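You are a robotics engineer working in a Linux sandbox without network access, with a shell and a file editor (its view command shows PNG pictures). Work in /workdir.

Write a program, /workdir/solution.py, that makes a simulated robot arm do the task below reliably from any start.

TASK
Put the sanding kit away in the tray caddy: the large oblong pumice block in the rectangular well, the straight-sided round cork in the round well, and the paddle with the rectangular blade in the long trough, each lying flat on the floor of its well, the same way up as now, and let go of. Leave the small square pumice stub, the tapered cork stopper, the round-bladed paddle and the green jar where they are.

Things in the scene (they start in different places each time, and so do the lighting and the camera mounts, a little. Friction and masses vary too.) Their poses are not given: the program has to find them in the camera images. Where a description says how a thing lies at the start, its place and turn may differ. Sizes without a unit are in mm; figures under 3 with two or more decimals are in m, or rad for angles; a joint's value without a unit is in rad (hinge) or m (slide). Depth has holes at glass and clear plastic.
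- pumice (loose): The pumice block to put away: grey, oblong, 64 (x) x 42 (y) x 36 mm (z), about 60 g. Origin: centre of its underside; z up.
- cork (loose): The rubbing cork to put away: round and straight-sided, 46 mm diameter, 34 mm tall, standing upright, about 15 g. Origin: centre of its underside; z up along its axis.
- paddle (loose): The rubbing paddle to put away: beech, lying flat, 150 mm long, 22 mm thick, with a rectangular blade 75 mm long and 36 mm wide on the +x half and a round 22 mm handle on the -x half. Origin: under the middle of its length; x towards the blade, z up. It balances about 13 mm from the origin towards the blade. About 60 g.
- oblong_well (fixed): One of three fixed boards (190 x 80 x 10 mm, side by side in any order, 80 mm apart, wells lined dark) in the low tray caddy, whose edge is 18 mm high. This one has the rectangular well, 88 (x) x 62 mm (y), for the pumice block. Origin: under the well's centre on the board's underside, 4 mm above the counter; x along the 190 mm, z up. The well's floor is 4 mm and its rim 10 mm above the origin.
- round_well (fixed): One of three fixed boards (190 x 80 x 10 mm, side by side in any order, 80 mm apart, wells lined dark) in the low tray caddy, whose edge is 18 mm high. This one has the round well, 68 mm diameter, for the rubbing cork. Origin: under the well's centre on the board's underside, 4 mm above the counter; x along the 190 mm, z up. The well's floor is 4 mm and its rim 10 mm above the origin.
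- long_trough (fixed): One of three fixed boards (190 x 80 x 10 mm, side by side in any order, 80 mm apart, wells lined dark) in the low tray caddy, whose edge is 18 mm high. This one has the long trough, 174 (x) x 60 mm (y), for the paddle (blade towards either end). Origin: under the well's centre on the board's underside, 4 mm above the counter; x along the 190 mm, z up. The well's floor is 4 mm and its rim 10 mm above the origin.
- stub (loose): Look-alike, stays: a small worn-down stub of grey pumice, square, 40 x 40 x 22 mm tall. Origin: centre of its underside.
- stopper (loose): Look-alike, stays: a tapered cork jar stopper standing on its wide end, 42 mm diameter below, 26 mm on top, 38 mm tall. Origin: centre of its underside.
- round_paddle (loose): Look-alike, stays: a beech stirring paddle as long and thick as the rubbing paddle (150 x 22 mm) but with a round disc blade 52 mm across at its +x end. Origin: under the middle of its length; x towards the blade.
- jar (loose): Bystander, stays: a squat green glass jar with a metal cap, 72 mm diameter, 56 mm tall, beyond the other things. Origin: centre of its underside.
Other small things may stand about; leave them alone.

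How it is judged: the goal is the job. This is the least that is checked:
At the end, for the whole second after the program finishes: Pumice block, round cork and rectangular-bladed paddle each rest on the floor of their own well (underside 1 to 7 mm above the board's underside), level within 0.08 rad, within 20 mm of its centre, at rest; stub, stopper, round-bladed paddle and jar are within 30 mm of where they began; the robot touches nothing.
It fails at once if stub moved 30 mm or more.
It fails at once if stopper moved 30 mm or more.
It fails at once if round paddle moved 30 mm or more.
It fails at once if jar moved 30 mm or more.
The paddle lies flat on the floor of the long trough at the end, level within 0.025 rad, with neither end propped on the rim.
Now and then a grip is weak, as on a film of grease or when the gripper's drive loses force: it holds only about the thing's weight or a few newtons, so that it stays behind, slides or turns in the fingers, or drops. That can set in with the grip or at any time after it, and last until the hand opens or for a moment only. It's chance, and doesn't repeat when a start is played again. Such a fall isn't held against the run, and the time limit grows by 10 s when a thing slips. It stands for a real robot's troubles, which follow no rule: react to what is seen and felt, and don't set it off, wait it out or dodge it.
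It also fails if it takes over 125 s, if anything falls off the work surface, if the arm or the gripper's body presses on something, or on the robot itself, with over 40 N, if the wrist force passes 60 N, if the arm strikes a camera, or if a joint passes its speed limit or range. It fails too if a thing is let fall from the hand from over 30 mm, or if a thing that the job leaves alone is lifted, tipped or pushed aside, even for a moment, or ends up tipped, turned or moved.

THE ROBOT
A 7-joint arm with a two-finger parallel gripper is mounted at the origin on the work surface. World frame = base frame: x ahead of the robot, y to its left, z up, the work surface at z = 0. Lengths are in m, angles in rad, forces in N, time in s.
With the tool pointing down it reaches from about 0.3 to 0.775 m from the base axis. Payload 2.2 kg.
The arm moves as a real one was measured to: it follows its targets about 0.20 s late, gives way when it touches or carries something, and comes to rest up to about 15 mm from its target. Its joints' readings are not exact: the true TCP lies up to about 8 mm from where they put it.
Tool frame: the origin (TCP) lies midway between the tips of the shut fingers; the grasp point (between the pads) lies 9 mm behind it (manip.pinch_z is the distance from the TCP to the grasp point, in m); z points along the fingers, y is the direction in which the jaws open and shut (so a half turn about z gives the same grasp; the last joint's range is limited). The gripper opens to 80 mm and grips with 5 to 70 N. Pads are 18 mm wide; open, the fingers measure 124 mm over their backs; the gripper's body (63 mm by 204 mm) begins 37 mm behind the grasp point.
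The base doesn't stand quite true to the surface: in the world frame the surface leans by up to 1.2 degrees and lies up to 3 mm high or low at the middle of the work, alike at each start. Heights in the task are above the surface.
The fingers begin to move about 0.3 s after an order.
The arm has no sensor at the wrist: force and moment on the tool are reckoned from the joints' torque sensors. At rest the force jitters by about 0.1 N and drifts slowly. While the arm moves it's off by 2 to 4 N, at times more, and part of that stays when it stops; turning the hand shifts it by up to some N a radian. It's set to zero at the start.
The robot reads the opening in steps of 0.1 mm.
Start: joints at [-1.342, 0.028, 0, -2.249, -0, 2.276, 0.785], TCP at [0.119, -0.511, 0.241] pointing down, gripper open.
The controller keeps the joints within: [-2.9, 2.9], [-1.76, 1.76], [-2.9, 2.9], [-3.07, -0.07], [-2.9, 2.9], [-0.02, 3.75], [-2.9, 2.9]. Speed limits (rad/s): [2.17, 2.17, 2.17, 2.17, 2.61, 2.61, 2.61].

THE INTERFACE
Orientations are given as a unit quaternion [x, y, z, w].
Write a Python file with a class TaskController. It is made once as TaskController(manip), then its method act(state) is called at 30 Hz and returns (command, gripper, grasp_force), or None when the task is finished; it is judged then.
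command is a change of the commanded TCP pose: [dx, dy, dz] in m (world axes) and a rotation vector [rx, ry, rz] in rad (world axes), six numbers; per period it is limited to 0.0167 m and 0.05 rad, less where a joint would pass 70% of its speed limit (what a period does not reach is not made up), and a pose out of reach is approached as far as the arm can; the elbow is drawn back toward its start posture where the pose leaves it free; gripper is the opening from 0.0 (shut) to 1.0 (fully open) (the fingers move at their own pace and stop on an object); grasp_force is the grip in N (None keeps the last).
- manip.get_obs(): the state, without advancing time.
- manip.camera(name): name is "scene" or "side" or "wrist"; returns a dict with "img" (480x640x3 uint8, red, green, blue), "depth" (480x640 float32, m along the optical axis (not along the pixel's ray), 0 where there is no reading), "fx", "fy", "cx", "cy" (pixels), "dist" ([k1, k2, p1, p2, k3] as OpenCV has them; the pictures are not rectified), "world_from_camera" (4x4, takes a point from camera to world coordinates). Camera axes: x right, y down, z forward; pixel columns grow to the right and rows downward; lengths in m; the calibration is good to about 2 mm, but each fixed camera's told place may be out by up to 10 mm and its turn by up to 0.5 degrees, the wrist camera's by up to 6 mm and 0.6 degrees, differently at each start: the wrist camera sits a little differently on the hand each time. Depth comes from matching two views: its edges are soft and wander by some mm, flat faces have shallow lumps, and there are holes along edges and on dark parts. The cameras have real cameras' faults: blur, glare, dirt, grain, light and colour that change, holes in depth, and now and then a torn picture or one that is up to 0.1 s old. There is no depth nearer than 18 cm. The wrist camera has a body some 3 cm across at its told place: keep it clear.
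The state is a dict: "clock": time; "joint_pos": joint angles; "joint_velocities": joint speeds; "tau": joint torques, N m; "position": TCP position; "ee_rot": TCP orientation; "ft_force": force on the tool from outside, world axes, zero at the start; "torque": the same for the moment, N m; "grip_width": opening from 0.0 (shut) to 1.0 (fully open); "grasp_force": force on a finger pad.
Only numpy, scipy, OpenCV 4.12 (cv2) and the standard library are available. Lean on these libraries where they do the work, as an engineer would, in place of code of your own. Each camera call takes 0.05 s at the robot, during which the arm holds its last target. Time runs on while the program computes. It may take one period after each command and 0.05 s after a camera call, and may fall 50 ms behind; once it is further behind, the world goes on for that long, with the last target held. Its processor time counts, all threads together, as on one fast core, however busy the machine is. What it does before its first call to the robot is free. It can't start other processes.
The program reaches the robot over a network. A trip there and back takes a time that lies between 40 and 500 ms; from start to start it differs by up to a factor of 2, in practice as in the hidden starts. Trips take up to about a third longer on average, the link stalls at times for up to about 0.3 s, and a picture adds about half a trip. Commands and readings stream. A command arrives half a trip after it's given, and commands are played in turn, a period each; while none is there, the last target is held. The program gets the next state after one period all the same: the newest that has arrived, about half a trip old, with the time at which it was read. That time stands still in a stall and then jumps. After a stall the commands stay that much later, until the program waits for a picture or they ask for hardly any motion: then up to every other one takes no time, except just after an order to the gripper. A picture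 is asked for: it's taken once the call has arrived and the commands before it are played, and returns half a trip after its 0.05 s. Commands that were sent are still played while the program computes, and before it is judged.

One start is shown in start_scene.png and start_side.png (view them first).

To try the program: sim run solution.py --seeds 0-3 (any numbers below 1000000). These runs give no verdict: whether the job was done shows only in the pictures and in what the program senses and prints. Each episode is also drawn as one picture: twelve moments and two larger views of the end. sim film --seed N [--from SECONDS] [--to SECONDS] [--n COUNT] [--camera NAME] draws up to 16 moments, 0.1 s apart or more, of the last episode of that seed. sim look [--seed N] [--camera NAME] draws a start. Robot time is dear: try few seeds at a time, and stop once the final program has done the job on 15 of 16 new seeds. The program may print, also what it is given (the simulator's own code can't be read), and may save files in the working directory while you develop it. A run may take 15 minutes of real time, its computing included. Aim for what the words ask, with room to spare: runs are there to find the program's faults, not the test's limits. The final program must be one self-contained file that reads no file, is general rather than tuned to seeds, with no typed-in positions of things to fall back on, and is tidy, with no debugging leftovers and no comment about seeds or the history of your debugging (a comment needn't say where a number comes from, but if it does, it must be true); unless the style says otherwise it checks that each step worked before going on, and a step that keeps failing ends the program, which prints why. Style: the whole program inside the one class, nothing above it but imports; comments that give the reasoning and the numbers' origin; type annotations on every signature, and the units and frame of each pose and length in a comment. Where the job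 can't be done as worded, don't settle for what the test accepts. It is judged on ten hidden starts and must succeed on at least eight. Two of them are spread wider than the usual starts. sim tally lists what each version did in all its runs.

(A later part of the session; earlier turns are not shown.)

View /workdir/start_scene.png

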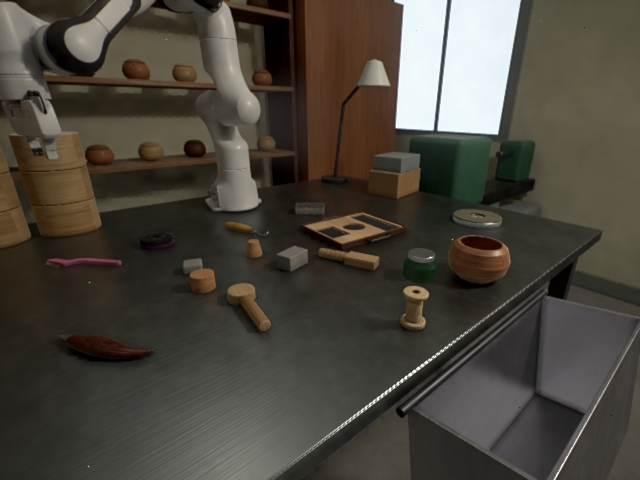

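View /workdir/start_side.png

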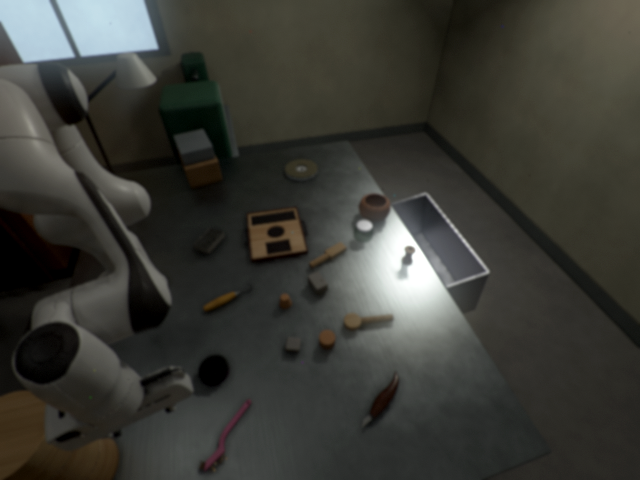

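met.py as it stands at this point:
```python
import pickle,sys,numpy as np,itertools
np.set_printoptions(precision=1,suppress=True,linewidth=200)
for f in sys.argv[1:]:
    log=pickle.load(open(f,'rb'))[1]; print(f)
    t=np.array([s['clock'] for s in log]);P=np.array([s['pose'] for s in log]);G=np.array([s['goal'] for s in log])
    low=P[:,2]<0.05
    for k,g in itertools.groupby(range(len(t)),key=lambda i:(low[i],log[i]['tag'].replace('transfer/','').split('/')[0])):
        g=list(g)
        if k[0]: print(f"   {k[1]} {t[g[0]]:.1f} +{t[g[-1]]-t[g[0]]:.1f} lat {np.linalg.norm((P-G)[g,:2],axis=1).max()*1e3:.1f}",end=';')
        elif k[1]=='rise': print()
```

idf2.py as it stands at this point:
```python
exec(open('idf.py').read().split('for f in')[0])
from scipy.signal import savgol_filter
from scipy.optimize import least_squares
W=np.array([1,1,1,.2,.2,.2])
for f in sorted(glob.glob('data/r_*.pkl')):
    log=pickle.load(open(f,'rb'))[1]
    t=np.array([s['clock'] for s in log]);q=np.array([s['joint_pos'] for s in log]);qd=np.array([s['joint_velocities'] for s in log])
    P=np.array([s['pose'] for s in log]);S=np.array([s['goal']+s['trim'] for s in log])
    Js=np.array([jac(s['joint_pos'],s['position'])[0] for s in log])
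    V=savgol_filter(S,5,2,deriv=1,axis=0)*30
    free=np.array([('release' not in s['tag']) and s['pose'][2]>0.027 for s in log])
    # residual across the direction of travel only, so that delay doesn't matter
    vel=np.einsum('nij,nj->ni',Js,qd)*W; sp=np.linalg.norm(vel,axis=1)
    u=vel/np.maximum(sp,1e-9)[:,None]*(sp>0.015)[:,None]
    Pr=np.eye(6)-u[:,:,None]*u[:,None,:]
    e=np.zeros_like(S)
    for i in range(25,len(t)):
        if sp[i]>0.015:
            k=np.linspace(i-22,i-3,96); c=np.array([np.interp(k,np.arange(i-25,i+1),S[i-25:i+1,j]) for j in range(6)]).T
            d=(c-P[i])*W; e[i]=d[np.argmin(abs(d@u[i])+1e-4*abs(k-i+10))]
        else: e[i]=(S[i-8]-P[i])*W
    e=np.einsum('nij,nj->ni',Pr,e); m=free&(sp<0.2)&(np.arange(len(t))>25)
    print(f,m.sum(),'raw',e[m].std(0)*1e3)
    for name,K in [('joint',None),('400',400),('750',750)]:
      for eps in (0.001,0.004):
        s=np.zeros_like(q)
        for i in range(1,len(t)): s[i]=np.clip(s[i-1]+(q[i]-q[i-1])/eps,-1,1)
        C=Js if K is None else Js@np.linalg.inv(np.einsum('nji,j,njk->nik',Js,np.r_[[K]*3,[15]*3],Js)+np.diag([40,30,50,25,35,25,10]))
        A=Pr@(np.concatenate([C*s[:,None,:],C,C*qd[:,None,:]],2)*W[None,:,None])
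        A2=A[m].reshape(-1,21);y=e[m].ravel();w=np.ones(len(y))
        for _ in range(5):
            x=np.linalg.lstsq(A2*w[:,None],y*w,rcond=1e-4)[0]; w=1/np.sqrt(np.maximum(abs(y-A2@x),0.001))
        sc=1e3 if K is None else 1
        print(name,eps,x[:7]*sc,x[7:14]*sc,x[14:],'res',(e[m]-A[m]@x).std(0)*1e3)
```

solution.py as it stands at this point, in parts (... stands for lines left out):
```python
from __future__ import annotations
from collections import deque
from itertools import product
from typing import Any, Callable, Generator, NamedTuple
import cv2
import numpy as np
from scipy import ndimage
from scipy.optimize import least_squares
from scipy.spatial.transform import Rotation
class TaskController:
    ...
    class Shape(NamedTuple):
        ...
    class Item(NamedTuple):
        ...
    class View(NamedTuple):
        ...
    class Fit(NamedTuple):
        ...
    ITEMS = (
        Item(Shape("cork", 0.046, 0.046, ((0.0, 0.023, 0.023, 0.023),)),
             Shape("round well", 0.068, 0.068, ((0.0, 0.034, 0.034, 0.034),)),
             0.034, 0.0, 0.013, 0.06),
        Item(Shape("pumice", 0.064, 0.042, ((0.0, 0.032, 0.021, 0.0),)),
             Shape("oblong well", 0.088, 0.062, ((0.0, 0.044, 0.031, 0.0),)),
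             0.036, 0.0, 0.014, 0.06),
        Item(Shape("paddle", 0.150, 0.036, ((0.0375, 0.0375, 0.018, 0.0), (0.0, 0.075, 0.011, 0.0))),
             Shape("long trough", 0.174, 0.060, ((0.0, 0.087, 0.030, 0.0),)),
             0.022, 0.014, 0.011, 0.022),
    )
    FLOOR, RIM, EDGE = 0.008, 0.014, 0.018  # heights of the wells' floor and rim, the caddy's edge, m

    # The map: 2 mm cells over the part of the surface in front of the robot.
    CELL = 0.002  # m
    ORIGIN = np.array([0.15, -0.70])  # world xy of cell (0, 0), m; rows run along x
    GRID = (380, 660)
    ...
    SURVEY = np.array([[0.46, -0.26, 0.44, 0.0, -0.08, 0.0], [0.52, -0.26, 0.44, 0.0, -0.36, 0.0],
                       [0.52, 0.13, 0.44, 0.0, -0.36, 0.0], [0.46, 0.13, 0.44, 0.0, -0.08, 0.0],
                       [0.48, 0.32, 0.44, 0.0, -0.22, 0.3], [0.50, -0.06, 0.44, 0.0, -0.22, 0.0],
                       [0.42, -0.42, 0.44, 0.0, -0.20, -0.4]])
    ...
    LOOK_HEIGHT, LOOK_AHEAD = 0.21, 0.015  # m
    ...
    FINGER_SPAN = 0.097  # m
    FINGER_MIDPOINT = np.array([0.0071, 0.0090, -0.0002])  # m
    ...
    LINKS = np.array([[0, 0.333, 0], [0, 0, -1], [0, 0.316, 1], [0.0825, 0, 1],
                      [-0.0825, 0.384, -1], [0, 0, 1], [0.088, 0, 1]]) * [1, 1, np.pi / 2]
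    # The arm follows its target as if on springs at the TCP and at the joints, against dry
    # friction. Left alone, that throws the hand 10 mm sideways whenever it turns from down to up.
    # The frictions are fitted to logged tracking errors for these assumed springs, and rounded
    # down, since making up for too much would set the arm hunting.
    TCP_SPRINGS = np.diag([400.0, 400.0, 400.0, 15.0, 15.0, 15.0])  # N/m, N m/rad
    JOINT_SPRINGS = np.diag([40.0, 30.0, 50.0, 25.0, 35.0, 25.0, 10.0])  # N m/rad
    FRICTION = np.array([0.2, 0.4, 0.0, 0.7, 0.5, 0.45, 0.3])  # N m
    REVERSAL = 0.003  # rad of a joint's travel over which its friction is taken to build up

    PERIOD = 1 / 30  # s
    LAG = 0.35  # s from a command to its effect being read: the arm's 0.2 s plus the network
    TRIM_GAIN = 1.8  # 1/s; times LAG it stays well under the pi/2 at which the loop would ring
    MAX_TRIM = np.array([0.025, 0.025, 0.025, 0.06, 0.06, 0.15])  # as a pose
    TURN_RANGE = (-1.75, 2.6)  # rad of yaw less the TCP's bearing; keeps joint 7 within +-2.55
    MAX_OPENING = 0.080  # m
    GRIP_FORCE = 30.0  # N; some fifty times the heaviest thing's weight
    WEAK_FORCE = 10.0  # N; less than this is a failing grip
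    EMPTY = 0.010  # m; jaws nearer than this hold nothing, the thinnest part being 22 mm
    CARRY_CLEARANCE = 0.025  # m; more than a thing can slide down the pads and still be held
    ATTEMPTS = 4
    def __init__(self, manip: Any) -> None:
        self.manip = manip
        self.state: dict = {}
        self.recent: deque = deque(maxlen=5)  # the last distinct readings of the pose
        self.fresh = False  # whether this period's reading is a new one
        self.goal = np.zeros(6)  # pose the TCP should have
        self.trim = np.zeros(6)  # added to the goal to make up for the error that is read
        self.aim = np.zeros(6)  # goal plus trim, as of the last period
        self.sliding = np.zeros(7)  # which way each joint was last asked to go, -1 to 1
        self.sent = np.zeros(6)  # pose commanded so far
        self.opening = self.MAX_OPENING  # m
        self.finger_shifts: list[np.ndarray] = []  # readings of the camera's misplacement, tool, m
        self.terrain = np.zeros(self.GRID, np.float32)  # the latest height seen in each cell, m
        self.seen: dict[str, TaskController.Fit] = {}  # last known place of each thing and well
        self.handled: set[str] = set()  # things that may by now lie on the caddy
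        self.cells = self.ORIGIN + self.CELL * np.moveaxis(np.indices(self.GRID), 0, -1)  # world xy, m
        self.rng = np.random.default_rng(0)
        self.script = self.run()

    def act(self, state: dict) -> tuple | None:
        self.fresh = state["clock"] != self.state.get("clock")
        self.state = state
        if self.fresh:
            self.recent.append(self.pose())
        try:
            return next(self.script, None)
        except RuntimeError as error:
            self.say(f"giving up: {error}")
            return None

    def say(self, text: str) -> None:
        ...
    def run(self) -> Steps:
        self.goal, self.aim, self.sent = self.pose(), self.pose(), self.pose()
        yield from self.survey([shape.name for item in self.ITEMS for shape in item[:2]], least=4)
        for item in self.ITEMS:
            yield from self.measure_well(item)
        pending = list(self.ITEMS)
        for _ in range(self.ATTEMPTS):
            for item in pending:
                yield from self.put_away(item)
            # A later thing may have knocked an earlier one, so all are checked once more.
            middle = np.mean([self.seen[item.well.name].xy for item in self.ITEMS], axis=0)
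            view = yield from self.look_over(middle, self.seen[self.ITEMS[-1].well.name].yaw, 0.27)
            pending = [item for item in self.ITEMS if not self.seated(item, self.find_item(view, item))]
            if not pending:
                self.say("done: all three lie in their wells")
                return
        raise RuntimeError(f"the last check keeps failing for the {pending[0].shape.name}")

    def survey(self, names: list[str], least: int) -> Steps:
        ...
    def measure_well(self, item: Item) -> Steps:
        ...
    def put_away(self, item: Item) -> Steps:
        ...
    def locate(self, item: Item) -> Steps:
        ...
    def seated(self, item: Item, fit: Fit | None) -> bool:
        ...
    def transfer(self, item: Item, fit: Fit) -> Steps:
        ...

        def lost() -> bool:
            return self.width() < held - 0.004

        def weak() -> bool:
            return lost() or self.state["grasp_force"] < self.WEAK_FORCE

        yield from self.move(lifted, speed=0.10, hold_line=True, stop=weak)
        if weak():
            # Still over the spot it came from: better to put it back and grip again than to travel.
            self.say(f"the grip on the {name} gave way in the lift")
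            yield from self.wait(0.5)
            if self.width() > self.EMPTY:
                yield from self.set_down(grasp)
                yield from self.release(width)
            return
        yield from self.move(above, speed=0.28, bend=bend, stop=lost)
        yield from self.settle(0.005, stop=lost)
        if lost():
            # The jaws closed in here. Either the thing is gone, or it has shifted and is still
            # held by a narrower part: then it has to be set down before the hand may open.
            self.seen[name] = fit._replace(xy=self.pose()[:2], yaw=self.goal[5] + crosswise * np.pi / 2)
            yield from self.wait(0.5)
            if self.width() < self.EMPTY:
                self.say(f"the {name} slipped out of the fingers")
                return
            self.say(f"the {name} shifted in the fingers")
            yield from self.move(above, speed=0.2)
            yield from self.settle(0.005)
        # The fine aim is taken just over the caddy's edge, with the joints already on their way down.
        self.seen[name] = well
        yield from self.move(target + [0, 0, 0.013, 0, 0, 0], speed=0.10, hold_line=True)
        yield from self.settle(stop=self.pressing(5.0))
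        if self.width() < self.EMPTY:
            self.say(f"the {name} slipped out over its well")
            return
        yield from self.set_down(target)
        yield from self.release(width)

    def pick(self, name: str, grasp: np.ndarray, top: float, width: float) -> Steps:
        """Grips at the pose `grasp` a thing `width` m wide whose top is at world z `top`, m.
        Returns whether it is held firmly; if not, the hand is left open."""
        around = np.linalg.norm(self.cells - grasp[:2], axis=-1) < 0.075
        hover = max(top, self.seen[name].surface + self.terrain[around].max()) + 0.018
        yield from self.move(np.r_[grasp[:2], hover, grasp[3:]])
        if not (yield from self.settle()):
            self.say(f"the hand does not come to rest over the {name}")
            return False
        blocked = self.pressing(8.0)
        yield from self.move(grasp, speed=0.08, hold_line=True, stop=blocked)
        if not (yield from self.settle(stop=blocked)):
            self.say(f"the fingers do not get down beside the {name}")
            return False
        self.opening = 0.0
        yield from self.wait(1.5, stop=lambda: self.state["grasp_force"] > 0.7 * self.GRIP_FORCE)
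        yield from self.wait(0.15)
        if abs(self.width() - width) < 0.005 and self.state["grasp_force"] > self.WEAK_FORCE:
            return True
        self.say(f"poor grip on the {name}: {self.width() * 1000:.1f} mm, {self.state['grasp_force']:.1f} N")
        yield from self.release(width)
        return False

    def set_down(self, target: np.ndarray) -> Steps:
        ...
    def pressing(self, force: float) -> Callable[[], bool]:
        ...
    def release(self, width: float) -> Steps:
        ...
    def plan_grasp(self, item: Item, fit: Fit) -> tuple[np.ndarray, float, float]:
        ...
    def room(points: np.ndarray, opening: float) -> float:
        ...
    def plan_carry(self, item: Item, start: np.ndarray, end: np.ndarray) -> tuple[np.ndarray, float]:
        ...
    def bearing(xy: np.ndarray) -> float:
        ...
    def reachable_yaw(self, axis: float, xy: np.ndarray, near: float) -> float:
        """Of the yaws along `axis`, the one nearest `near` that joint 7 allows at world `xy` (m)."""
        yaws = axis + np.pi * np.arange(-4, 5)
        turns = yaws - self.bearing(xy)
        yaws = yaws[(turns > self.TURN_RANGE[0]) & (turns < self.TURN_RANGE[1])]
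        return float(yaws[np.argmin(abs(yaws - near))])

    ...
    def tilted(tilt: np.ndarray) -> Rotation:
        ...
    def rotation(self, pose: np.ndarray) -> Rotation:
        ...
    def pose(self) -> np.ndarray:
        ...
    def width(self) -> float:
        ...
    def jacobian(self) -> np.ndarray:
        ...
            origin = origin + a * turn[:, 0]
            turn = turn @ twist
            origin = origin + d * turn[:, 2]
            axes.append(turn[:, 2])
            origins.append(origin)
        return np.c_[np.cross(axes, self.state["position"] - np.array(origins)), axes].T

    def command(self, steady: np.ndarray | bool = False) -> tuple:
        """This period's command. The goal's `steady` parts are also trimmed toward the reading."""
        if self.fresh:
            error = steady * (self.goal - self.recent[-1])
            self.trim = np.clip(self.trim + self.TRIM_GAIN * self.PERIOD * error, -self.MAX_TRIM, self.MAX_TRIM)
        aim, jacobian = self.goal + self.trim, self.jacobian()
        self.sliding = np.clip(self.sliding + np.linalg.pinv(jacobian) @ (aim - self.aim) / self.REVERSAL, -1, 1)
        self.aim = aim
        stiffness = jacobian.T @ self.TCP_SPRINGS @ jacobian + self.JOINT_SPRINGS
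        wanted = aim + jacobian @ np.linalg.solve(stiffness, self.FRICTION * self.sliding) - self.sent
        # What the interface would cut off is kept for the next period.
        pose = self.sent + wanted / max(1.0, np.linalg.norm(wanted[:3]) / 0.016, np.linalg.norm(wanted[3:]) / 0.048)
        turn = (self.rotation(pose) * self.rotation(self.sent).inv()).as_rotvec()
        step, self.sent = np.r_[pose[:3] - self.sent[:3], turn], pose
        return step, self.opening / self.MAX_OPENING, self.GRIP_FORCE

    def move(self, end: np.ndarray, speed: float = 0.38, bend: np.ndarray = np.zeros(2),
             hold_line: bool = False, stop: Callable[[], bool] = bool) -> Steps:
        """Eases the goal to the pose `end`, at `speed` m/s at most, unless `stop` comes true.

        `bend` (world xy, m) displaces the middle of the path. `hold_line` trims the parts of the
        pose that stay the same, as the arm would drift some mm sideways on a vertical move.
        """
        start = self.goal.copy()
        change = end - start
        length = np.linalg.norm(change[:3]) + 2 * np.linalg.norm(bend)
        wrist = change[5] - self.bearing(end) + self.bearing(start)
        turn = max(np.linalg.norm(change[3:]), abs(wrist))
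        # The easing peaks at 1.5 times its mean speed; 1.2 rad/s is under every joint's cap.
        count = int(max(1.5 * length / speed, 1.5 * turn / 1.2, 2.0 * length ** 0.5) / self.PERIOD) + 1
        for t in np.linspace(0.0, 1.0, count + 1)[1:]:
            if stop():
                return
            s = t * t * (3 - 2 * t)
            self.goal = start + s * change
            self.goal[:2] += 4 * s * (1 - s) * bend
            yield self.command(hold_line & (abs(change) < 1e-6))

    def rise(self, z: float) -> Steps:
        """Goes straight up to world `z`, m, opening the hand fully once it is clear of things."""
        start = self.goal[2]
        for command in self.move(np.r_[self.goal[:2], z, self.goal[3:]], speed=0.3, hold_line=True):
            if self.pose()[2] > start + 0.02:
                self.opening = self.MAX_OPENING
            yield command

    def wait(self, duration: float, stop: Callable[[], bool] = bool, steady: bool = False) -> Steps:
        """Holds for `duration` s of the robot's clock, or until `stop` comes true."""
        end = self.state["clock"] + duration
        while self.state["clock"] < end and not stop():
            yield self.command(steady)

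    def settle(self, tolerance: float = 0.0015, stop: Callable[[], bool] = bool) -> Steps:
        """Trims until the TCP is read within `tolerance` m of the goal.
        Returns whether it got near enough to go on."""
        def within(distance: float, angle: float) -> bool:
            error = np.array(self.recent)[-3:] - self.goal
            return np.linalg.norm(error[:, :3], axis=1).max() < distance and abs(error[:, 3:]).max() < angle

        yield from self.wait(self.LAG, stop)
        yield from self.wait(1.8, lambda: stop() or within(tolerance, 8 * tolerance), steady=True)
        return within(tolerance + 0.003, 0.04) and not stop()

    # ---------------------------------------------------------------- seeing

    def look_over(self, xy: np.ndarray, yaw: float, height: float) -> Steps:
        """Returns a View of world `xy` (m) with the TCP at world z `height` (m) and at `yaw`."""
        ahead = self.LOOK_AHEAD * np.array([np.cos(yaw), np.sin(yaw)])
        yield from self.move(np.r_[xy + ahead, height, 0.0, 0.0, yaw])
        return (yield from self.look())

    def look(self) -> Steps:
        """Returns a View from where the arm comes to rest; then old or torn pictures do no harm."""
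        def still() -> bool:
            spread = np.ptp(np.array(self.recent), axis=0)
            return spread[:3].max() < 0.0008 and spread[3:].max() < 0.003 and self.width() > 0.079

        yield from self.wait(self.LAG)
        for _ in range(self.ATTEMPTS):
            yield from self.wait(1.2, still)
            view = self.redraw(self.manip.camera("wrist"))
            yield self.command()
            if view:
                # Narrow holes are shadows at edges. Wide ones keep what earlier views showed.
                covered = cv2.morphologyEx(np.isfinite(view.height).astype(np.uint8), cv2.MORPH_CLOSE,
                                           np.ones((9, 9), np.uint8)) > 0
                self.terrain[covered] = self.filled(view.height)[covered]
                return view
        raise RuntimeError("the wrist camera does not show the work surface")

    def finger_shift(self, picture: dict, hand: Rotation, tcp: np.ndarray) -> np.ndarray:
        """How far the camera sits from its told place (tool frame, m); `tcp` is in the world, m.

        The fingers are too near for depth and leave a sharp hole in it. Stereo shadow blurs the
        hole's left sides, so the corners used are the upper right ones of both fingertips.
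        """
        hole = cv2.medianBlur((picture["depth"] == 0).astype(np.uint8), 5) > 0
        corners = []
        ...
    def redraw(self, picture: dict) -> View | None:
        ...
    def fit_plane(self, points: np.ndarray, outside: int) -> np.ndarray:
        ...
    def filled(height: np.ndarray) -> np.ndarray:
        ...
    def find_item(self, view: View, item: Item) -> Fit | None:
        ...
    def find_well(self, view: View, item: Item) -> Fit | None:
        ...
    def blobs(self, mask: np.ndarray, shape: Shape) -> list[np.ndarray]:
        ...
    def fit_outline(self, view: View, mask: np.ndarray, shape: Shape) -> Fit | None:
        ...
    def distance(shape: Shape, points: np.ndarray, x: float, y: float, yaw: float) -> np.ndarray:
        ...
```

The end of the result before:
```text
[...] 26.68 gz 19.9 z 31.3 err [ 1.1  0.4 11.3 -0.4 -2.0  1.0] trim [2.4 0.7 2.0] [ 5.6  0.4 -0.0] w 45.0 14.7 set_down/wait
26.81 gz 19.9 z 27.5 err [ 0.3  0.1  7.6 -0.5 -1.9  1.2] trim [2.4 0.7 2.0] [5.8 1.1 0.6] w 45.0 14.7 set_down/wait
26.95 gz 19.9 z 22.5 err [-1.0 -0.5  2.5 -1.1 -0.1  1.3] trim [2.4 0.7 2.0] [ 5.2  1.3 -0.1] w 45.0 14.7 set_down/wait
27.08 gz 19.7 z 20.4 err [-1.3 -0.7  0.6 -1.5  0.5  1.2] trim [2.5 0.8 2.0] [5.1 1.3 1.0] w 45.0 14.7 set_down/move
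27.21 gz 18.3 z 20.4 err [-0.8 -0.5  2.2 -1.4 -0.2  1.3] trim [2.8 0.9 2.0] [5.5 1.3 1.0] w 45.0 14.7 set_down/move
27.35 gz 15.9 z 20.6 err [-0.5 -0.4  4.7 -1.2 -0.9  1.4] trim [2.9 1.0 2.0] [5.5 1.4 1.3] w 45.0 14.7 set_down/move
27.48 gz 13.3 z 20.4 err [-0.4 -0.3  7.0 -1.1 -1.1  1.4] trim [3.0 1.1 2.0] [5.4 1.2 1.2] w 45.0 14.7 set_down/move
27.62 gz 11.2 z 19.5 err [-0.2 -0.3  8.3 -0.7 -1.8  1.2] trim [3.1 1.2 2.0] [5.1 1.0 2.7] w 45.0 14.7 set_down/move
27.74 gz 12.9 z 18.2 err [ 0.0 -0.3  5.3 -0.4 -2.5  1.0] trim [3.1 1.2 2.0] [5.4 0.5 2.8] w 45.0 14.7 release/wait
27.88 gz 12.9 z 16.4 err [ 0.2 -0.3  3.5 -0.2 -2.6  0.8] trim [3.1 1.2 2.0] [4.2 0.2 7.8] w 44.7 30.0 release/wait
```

```bash
cd /workdir; sed -i "s/for name,K in .*/for name,K in [('400',400)]:/; s/for eps in (0.001,0.004)/for eps in (0.001,)/" idf2.py; python idf2.py; cat > vert.py <<'E'
import pickle,glob,numpy as np
np.set_printoptions(precision=1,suppress=True,linewidth=200)
# natural (untrimmed) radial / tangential error when passing 30 mm above the start of a rise, and at the start
for f in sorted(glob.glob('data/r_*.pkl'))[2:]:
    log=pickle.load(open(f,'rb'))[1]
    P=np.array([s['pose'] for s in log]);G=np.array([s['goal'] for s in log]);T=np.array([s['trim'] for s in log])
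    for i in range(1,len(log)-40):
        if log[i]['tag']!=log[i-1]['tag'] and log[i]['tag'] in('rise','transfer/move') and log[i-1]['tag'].endswith(('release/wait','pick/wait')):
            u=G[i,:2]/np.linalg.norm(G[i,:2]);B=np.array([u,[-u[1],u[0]]]);o=[]
            for h in (0,0.005,0.012,0.02,0.03):
                j=i+np.argmax(P[i:i+60,2]>=P[i,2]+h); o.append(B@(P[j,:2]-G[i,:2]-T[j-9,:2])*1e3)
            o=np.array(o); print(log[i]['tag'][-4:],round(np.linalg.norm(G[i,:2]),2),o[:,0],o[:,1])
E
python vert.py
```

```text
data/r_1799219063.193.pkl 1233 raw [4.01 2.97 3.22 1.93 2.1  2.27]
400 0.001 [ 0.26  0.33 -0.05  0.89  0.61  0.45  0.33] [ 0.13 -0.74 -0.39  0.44  0.08  0.08 -0.04] [1.11 8.51 5.52 2.3  2.1  0.67 0.62] res [2.07 1.91 2.23 1.3  1.22 1.51]
data/r_1799219074.312.pkl 1421 raw [4.03 4.31 4.27 1.81 2.62 2.19]
400 0.001 [ 0.28  0.52 -0.05  0.73  0.56  0.54  0.32] [ 0.09 -0.89 -0.1   0.57  0.13  0.19 -0.02] [0.4  6.9  5.27 2.8  3.03 0.4  0.46] res [2.39 3.92 3.48 1.12 1.26 1.2 ]
data/r_1799219328.433.pkl 1202 raw [2.73 1.87 3.02 1.34 1.34 1.3 ]
400 0.001 [ 0.03  0.29 -0.08  0.09  0.34  0.21  0.09] [ 0.02 -0.92  0.01  0.64 -0.03  0.11 -0.  ] [-0.51  5.84  0.33  2.77  0.41 -0.24  0.31] res [1.82 1.6  1.79 1.13 1.06 1.19]
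data/r_1799219363.815.pkl 1439 raw [2.98 2.44 2.88 1.44 1.06 0.97]
400 0.001 [-0.06  0.13 -0.43  0.28  0.32  0.08  0.08] [-0.06 -0.96  0.02  0.65  0.04  0.2  -0.02] [1.17 7.93 4.74 1.83 1.24 1.09 0.35] res [2.07 2.1  2.34 1.06 0.98 0.89]
data/r_1799219369.289.pkl 1578 raw [2.85 2.95 3.19 1.23 1.1  1.26]
400 0.001 [ 0.17  0.34 -0.58  0.2   0.24  0.11  0.08] [-0.05 -1.08  0.11  0.62 -0.07  0.13  0.02] [-1.51  6.15  6.83  2.02  1.98  0.63  0.29] res [1.92 2.66 2.43 0.93 1.06 1.04]
move 0.72 [-3.6 -0.6  1.7  3.   4.6] [1.3 1.  1.  1.  1. ]
rise 0.46 [-3.5 -1.1  0.8  2.   4.6] [-0.4 -2.4 -3.2 -3.5 -3.8]
move 0.56 [-2.3  0.8  2.7  4.4  5.6] [1.  0.9 1.3 1.7 2.1]
rise 0.44 [-2.6 -0.6  1.   3.2  4.5] [ 0.5  0.2 -0.2 -0.7 -1. ]
move 0.65 [-3.  -0.1  1.9  3.7  4.6] [-0.1  0.7  0.8  1.   1.1]
rise 0.44 [-3.7 -1.3 -0.4  2.   3.4] [ 0.5 -0.3 -0.6 -1.  -1.1]
move 0.52 [-2.7  0.5  1.9  3.9  5.1] [-0.6  0.2  0.4  0.7  1. ]
rise 0.5 [-1.5  0.6  2.8  4.   6.4] [3.3 3.8 2.4 1.7 0.6]
move 0.51 [-2.2  0.9  2.8  4.5  6. ] [0.5 0.7 1.2 1.6 2.2]
rise 0.61 [-4.6 -2.8 -1.   0.6  1.9] [0.5 0.5 0.4 0.3 0.1]
move 0.7 [-3. -3. -3. -3. -3.] [1.3 1.3 1.3 1.3 1.3]
rise 0.7 [-4.  -1.9  0.2  2.2  3.8] [1.5 1.4 1.4 1.5 1.6]
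move 0.7 [-3.4 -0.6  1.4  4.7  4.7] [2.9 2.9 2.8 2.4 2.4]
rise 0.54 [-4.3 -2.7 -1.4 -0.1  2. ] [-0.4 -0.8 -1.2 -1.4 -2. ]
move 0.62 [-3.2  0.8  3.7  4.4  6.1] [1.2 1.4 1.6 1.7 1.7]
rise 0.62 [-3.3 -1.6 -0.2  3.4  3.4] [-1.1 -1.4 -1.6 -2.3 -2.3]
move 0.53 [-1.8  1.3  3.2  4.9  6.2] [0.4 0.2 0.5 0.9 1.3]
move 0.53 [-2.2  0.4  2.2  4.   5.2] [-0.4 -0.2 -0.1  0.2  0.4]
rise 0.66 [-3.9 -2.  -0.4  1.   2.2] [-1.4 -1.2 -1.3 -1.4 -1.4]
move 0.62 [-3.   0.1  2.2  3.9  5. ] [0.6 0.7 0.8 1.  1.2]
rise 0.57 [-3.4 -0.1  0.8  2.8  3.9] [-0.3 -0.1 -0.2 -0.5 -0.7]
```

```bash
cd /workdir; python - <<'E'
s=open('solution.py').read()
def rep(a,b,n=1):
    global s
    assert s.count(a)==n,(a,s.count(a))
    s=s.replace(a,b)
def cut(a,b,new):
    global s
    i=s.index(a); j=s.index(b,i); s=s[:i]+new+s[j:]
cut("    TRIM_GAIN =","    TURN_RANGE","")
rep('''taken to build up
''','''taken to build up
    # Even so, the logs show the hand drifting about 7 mm outward over the first 25 mm of a rise.
    RISE_DRIFT, RISE_DRIFT_OVER = 0.007, 0.025  # m
''')
rep("        self.fresh = False  # whether this period's reading is a new one\n","")
rep('''        self.fresh = state["clock"] != self.state.get("clock")
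        self.state = state
        if self.fresh:''','''        fresh = state["clock"] != self.state.get("clock")
        self.state = state
        if fresh:''')
cut("    def command(self, steady","        aim, jacobian",'''    def command(self) -> tuple:
        """This period's command: the trimmed goal, led by what it takes to overcome friction."""
''')
cut("    def move(self","    # ---------------------------------------------------------------- seeing",'''    def move(self, end: np.ndarray, speed: float = 0.38, bend: np.ndarray = np.zeros(2),
             stop: Callable[[], bool] = bool) -> Steps:
        """Eases the goal to the pose `end`, at `speed` m/s at most, unless `stop` comes true.
        `bend` (world xy, m) displaces the middle of the path."""
        start, trim = self.goal.copy(), self.trim.copy()
        change = end - start
        vertical = np.linalg.norm(change[:2]) < 1e-6
        length = np.linalg.norm(change[:3]) + 2 * np.linalg.norm(bend)
        wrist = change[5] - self.bearing(end) + self.bearing(start)
        turn = max(np.linalg.norm(change[3:]), abs(wrist))
        # The easing peaks at 1.5 times its mean speed; 1.2 rad/s is under every joint's cap; the
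        # last term keeps the acceleration, 6 length / duration^2, to 1.5 m/s^2.
        duration = max(1.5 * length / speed, 1.5 * turn / 1.2, 2.0 * length ** 0.5)
        for t in np.linspace(0.0, 1.0, int(duration / self.PERIOD) + 2)[1:]:
            if stop():
                return
            s = t * t * (3 - 2 * t)
            self.goal = start + s * change
            self.goal[:2] += 4 * s * (1 - s) * bend
            if vertical:
                drift = self.RISE_DRIFT * np.clip(s * change[2] / self.RISE_DRIFT_OVER, 0.0, 1.0)
                self.trim[:2] = trim[:2] - drift * start[:2] / np.linalg.norm(start[:2])
            else:
                self.trim = (1 - s) * trim  # a trim only holds for the place where it was found
            yield self.command()

    def rise(self, z: float) -> Steps:
        """Goes straight up to world `z`, m, opening the hand fully once it is clear of things."""
        clear = self.pose()[2] + 0.02
        for command in self.move(np.r_[self.goal[:2], z, self.goal[3:]], speed=0.25):
            if self.pose()[2] > clear:
                self.opening = self.MAX_OPENING
            yield command

    def wait(self, duration: float, stop: Callable[[], bool] = bool) -> Steps:
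        """Holds for `duration` s of the robot's clock, or until `stop` comes true."""
        end = self.state["clock"] + duration
        while self.state["clock"] < end and not stop():
            yield self.command()

    def rest(self, stop: Callable[[], bool] = bool) -> Steps:
        """Waits for the arm to catch up and stand still, or for `stop`."""
        def still() -> bool:
            spread = np.ptp(np.array(self.recent), axis=0)
            return spread[:3].max() < 0.0008 and spread[3:].max() < 0.004

        yield from self.wait(self.LAG, stop)
        yield from self.wait(1.2, lambda: stop() or still())

    def line_up(self, tolerance: float, stop: Callable[[], bool] = bool) -> Steps:
        """Before a descent: trims away the sideways error, and returns whether it was under
        `tolerance` m. That last trim is left to take effect on the way down, when the joints
        slide; z is not trimmed, as lifting the hand would turn their friction round."""
        for _ in range(self.ATTEMPTS):
            yield from self.rest(stop)
            if stop():
                break
            error = (self.goal - self.pose()) * [1, 1, 0, 1, 1, 1]
            self.trim += error
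            if np.linalg.norm(error[:2]) < tolerance and np.linalg.norm(error[3:]) < 0.06:
                return True
        return False

    def settle(self, stop: Callable[[], bool]) -> Steps:
        """Trims until the TCP is read within 3 mm of the goal, and 2 mm in z; returns whether it
        is. What is left is known from the reading, and allowed for when setting down."""
        for _ in range(self.ATTEMPTS + 2):
            yield from self.rest(stop)
            if stop():
                break
            error = self.goal - self.pose()
            if np.linalg.norm(error[:2]) < 0.003 and abs(error[2]) < 0.002:
                return True
            self.trim[:3] += error[:3]
        return False

''')
cut("        def still() -> bool:\n            spread = np.ptp(np.array(self.recent), axis=0)\n            return spread[:3].max() < 0.0008 and spread[3:].max() < 0.003",'            view = self.redraw','''        for _ in range(self.ATTEMPTS):
            yield from self.rest()
            yield from self.wait(1.0, lambda: self.width() > self.MAX_OPENING - 0.001)
''')
s=s.replace(", hold_line=True,\n",",\n").replace(", hold_line=True","")
rep("yield from self.settle(0.005, stop=lost)","yield from self.line_up(0.007, stop=lost)")
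rep("yield from self.settle(0.005)","yield from self.line_up(0.007)")
rep("yield from self.settle(stop=self.pressing(5.0))","yield from self.line_up(0.004, stop=self.pressing(5.0))")
rep("if not (yield from self.settle()):","if not (yield from self.line_up(min(0.007, (self.opening - width) / 2 - 0.002))):")
rep("0.022, 0.014, 0.011, 0.022","0.022, 0.014, 0.0115, 0.022")
rep("self.terrain[around].max()) + 0.018","self.terrain[around].max()) + 0.02")
open('solution.py','w').write(s)
E
cat solution.py tail.py > dev.py; sim run dev.py --seeds 5-8; python met.py $(ls data/r_* | tail -4)
```

```text
seed 5: ran (64.98 s, 1.18 s of it while the program computed)
  peaks (forces smoothed over 0.04 s; joint_speed as a share of its limit): {'wrist_N': 8.47, 'joint_speed': 0.46}
  printed:
    [ 17.8 s] grasp [ 0.538 -0.309  0.012 -0.014 -0.02   0.975] (0.07, 0.046) fit [ 0.538 -0.309] 1.00 top 0.0346 [ 0.003 -0.008]
    [ 22.0 s] carry [ 0.036 -0.007] 0.049 w 0.0446 F 30.0
    [ 27.3 s] target [ 6.341e-01  1.665e-01  2.070e-02  6.000e-04 -2.940e-02 -7.270e-02] F [-2.1 -3.   0. ]
    [ 28.0 s] release pose [ 0.6324  0.1665  0.0211  0.0011 -0.0264 -0.0698] F [-4.7 -5.4 16.3] gf 30.0
    [ 30.9 s] the cork lies in its well, 1.6 mm off centre, tilted 0.007 rad
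    [ 33.2 s] grasp [ 0.49  -0.126  0.013 -0.008 -0.024 -0.617] (0.066, 0.042) fit [ 0.49  -0.126] 1.00 top 0.0365 [-0.01   0.003]
    [ 37.2 s] carry [-0.028 -0.042] 0.068 w 0.0416 F 29.9
    [ 42.6 s] target [ 0.6294  0.0857  0.0211 -0.0017 -0.0286 -0.0718] F [-3.1 -4.7 -0.5]
    [ 43.5 s] release pose [ 0.628   0.085   0.0217 -0.005  -0.0268 -0.0728] F [-8.5 -8.3 20.7] gf 29.9
    [ 46.7 s] the pumice lies in its well, 2.6 mm off centre, tilted 0.005 rad
    [ 48.7 s] grasp [ 0.619 -0.101  0.011 -0.008 -0.026 -0.602] (0.06, 0.036) fit [ 0.607 -0.093] 1.00 top 0.0219 [-0.005 -0.01 ]
    [ 52.5 s] carry [-0.026  0.003] 0.071 w 0.0356 F 30.0
    [ 58.0 s] target [ 0.6563  0.2455  0.0191  0.0025 -0.0294 -0.0721] F [-1.5 -3.4  0.4]
    [ 58.7 s] release pose [ 0.6547  0.2458  0.0192  0.0074 -0.0244 -0.0839] F [-7.8 -6.6 13. ] gf 30.0
    [ 61.8 s] the paddle lies in its well, 1.6 mm off centre, tilted 0.013 rad
    [ 63.4 s] done: all three lie in their wells
    /workdir/data/r_1799219546.634.pkl
seed 6: ran (67.85 s, 1.06 s of it while the program computed)
  peaks (forces smoothed over 0.04 s; joint_speed as a share of its limit): {'wrist_N': 6.21, 'joint_speed': 0.46}
  printed:
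    [ 17.0 s] grasp [ 0.519 -0.276  0.014 -0.008 -0.018 -0.03 ] (0.07, 0.046) fit [ 0.519 -0.276] 1.00 top 0.0342 [ 0.004 -0.007]
    [ 21.0 s] carry [ 0.075 -0.01 ] 0.049 w 0.0446 F 30.0
    [ 27.0 s] target [ 0.586   0.2248  0.0228  0.0081 -0.0254 -0.0302] F [-6.6 -1.4  0.9]
    [ 28.6 s] release pose [ 0.5861  0.2243  0.0233  0.0047 -0.028  -0.027 ] F [-8.3 -1.6  4.5] gf 30.0
    [ 31.6 s] the cork lies in its well, 3.0 mm off centre, tilted 0.007 rad
    [ 34.5 s] grasp [ 0.449 -0.086  0.015 -0.008 -0.02   1.179] (0.066, 0.042) fit [ 0.449 -0.086] 1.00 top 0.0361 [ 0.    -0.004]
    [ 38.8 s] carry [-0.06   0.109] 0.049 w 0.0416 F 29.9
    [ 45.0 s] target [ 0.5871  0.3052  0.0241  0.0102 -0.0256 -0.0115] F [-5.8 -2.2  0.9]
    [ 45.8 s] release pose [ 0.5858  0.3044  0.0246  0.0082 -0.0232 -0.0095] F [-9.8 -3.7 10.8] gf 29.9
    [ 49.2 s] the pumice lies in its well, 2.3 mm off centre, tilted 0.008 rad
    [ 52.1 s] grasp [ 0.595 -0.183  0.013 -0.006 -0.02   0.009] (0.06, 0.036) fit [ 0.581 -0.183] 0.99 top 0.0218 [ 0.008 -0.012]
    [ 55.7 s] carry [0.024 0.065] 0.069 w 0.0356 F 30.0
    [ 61.6 s] target [ 0.5945  0.1439  0.021   0.005  -0.0249 -0.0323] F [-7.5 -0.1 -1.8]
    [ 62.3 s] release pose [ 0.5921  0.1431  0.0209  0.0019 -0.0178 -0.0318] F [-10.1  -1.7  10.2] gf 30.0
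    [ 65.0 s] the paddle lies in its well, 2.5 mm off centre, tilted 0.013 rad
    [ 66.4 s] done: all three lie in their wells
    /workdir/data/r_1799219551.296.pkl
seed 7: ran (71.92 s, 0.96 s of it while the program computed)
  peaks (forces smoothed over 0.04 s; joint_speed as a share of its limit): {'wrist_N': 7.77, 'joint_speed': 0.36}
  printed:
    [ 16.1 s] grasp [ 0.338 -0.355  0.011 -0.015 -0.009 -0.084] (0.07, 0.046) fit [ 0.338 -0.355] 1.00 top 0.0344 [ 0.003 -0.002]
    [ 19.8 s] carry [-0.049  0.012] 0.044 w 0.0446 F 30.0
    [ 26.1 s] target [ 0.4999  0.3045  0.0207  0.0074 -0.0216 -0.0837] F [-3.7  0.5  0.8]
    [ 27.5 s] release pose [ 0.5001  0.3046  0.0212  0.0085 -0.0241 -0.0942] F [-3.  -0.   4.3] gf 30.0
    [ 30.4 s] the cork lies in its well, 2.6 mm off centre, tilted 0.004 rad
    [ 33.5 s] grasp [ 0.5   -0.264  0.014 -0.008 -0.016 -0.806] (0.066, 0.042) fit [ 0.5   -0.264] 1.00 top 0.0363 [-0.003 -0.001]
    [ 37.9 s] carry [-0.11  -0.002] 0.069 w 0.0416 F 29.9
    [ 44.8 s] target [ 0.4892  0.2243  0.0218  0.0047 -0.0219 -0.0835] F [-3.   1.1  0.2]
    [ 45.6 s] release pose [ 0.488   0.2235  0.022   0.004  -0.0215 -0.0857] F [-5.7 -4.6 17.2] gf 29.9
    [ 49.1 s] the pumice lies in its well, 2.6 mm off centre, tilted 0.006 rad
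    [ 52.7 s] grasp [ 0.532 -0.421  0.011 -0.013 -0.012 -0.617] (0.06, 0.036) fit [ 0.52  -0.412] 0.97 top 0.0218 [-0.008 -0.01 ]
    [ 57.0 s] carry [0.127 0.008] 0.071 w 0.0356 F 30.0
    [ 64.5 s] target [ 0.4951  0.1425  0.0177  0.0021 -0.0213 -0.0828] F [-2.6  1.5 -0.4]
    [ 65.9 s] release pose [ 0.4951  0.1422  0.0173 -0.0021 -0.0248 -0.0835] F [-4.   0.2  3.1] gf 30.0
    [ 69.0 s] the paddle lies in its well, 2.4 mm off centre, tilted 0.015 rad
    [ 70.3 s] done: all three lie in their wells
    /workdir/data/r_1799219555.115.pkl
seed 8: ran (65.21 s, 0.88 s of it while the program computed)
  peaks (forces smoothed over 0.04 s; joint_speed as a share of its limit): {'wrist_N': 8.82, 'joint_speed': 0.37}
  printed:
    [ 15.6 s] grasp [ 0.414 -0.112  0.012 -0.013 -0.023  0.129] (0.07, 0.046) fit [ 0.414 -0.112] 1.00 top 0.0343 [ 0.003 -0.007]
    [ 20.4 s] carry [ 0. -0.] 0.045 w 0.0446 F 30.0
    [ 24.4 s] target [ 0.53    0.1509  0.0202 -0.0033 -0.0268  0.1291] F [8.  1.4 0.3]
    [ 25.8 s] release pose [ 0.5299  0.1504  0.0191 -0.0065 -0.0289  0.1318] F [8.3 1.9 2.9] gf 23.4
    [ 29.0 s] the cork lies in its well, 3.0 mm off centre, tilted 0.000 rad
    [ 32.3 s] grasp [ 0.345 -0.408  0.012 -0.02  -0.01  -0.355] (0.066, 0.042) fit [ 0.345 -0.408] 1.00 top 0.0362 [-0.005 -0.002]
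    [ 35.9 s] carry [-0.06   0.155] 0.068 w 0.0416 F 30.0
    [ 44.2 s] target [ 5.246e-01  2.316e-01  2.180e-02 -4.000e-04 -2.690e-02  1.293e-01] F [8.4 2.3 0.2]
    [ 45.1 s] release pose [ 5.243e-01  2.308e-01  2.220e-02  3.000e-04 -2.660e-02  1.290e-01] F [7.1 0.9 3.9] gf 30.0
    [ 48.3 s] the pumice lies in its well, 2.5 mm off centre, tilted 0.005 rad
    [ 50.6 s] grasp [ 0.612 -0.056  0.013 -0.011 -0.023 -0.172] (0.06, 0.036) fit [ 0.626 -0.058] 0.99 top 0.0219 [0.005 0.007]
    [ 54.0 s] carry [ 0.008 -0.031] 0.069 w 0.0356 F 30.0
    [ 58.2 s] target [ 0.5278  0.0689  0.0189 -0.0063 -0.0263  0.1323] F [ 7.6  0.8 -1.1]
    [ 59.5 s] release pose [ 0.5274  0.069   0.0188 -0.0088 -0.0277  0.1301] F [8.2 1.2 2.5] gf 30.0
    [ 62.4 s] the paddle lies in its well, 2.2 mm off centre, tilted 0.007 rad
    [ 63.7 s] done: all three lie in their wells
    /workdir/data/r_1799219555.409.pkl
seed 5 drawn, picture: /workdir/pics/film_13_5.png
seed 6 drawn, picture: /workdir/pics/film_13_6.png
seed 7 drawn, picture: /workdir/pics/film_13_7.png
seed 8 drawn, picture: /workdir/pics/film_13_8.png
4 run
data/r_1799219546.634.pkl
   pick 19.5 +0.5 lat 4.1;   pick 20.3 +1.7 lat 1.7;   move 22.0 +0.9 lat 5.5;   line_up 26.7 +0.6 lat 3.9;   set_down 27.3 +0.6 lat 1.6;   release 28.0 +0.6 lat 1.6;   rise 28.6 +0.6 lat 3.1;
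   pick 35.3 +1.8 lat 3.2;   move 37.2 +1.1 lat 4.4;   line_up 42.0 +0.6 lat 4.4;   set_down 42.6 +0.8 lat 1.8;   release 43.5 +0.8 lat 1.6;   rise 44.3 +0.8 lat 3.6;
   pick 49.8 +2.7 lat 10.4;   move 52.5 +0.9 lat 3.8;   line_up 57.4 +0.6 lat 4.5;   set_down 58.0 +0.7 lat 2.1;   release 58.7 +0.7 lat 1.7;   rise 59.5 +0.8 lat 4.1;
data/r_1799219551.296.pkl
   pick 18.3 +0.6 lat 7.0;   pick 19.2 +1.8 lat 2.7;   move 21.0 +1.0 lat 7.9;   line_up 26.5 +0.5 lat 4.2;   set_down 27.0 +1.5 lat 1.7;   release 28.6 +0.7 lat 1.2;   rise 29.3 +0.7 lat 3.3;
   pick 36.6 +2.1 lat 3.7;   move 38.8 +0.8 lat 2.1;   line_up 44.5 +0.5 lat 3.9;   set_down 45.0 +0.7 lat 1.7;   release 45.8 +0.7 lat 1.5;   rise 46.5 +0.7 lat 3.2;
   pick 53.1 +2.6 lat 12.8;   move 55.7 +0.9 lat 2.6;   line_up 60.5 +1.1 lat 7.1;   set_down 61.6 +0.6 lat 2.5;   release 62.3 +0.6 lat 2.6;   rise 62.9 +0.6 lat 2.2;
data/r_1799219555.115.pkl
   pick 17.3 +2.5 lat 8.9;   move 19.8 +0.9 lat 7.6;   move 21.3 +0.6 lat 66.8;   line_up 25.5 +0.5 lat 3.6;   set_down 26.1 +1.3 lat 1.5;   release 27.5 +0.5 lat 0.9;   rise 28.0 +0.7 lat 3.2;
   pick 34.6 +0.3 lat 7.5;   pick 35.2 +2.7 lat 4.2;   move 37.9 +0.8 lat 1.6;   line_up 44.2 +0.5 lat 4.1;   set_down 44.8 +0.8 lat 1.9;   release 45.6 +0.8 lat 1.4;   rise 46.4 +0.8 lat 2.9;
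   pick 53.7 +3.3 lat 9.5;   move 57.0 +1.0 lat 1.9;   line_up 64.0 +0.6 lat 5.5;   set_down 64.5 +1.4 lat 3.1;   release 65.9 +0.7 lat 0.5;   rise 66.7 +0.8 lat 3.3;
data/r_1799219555.409.pkl
   pick 17.8 +2.6 lat 4.0;   move 20.4 +1.0 lat 25.1;   line_up 23.8 +0.6 lat 4.0;   set_down 24.4 +1.4 lat 2.0;   release 25.8 +0.7 lat 5.3;   rise 26.5 +0.7 lat 6.9;
   pick 33.4 +0.6 lat 7.3;   pick 34.2 +1.6 lat 3.0;   move 35.9 +0.9 lat 4.5;   line_up 43.7 +0.5 lat 4.4;   set_down 44.2 +0.8 lat 2.4;   release 45.1 +0.7 lat 0.7;   rise 45.8 +0.7 lat 2.8;
   pick 51.6 +2.3 lat 5.2;   move 54.0 +0.9 lat 3.6;   line_up 57.6 +0.6 lat 5.6;   set_down 58.2 +1.2 lat 3.1;   release 59.5 +0.5 lat 1.0;   rise 60.0 +0.7 lat 3.1;
```

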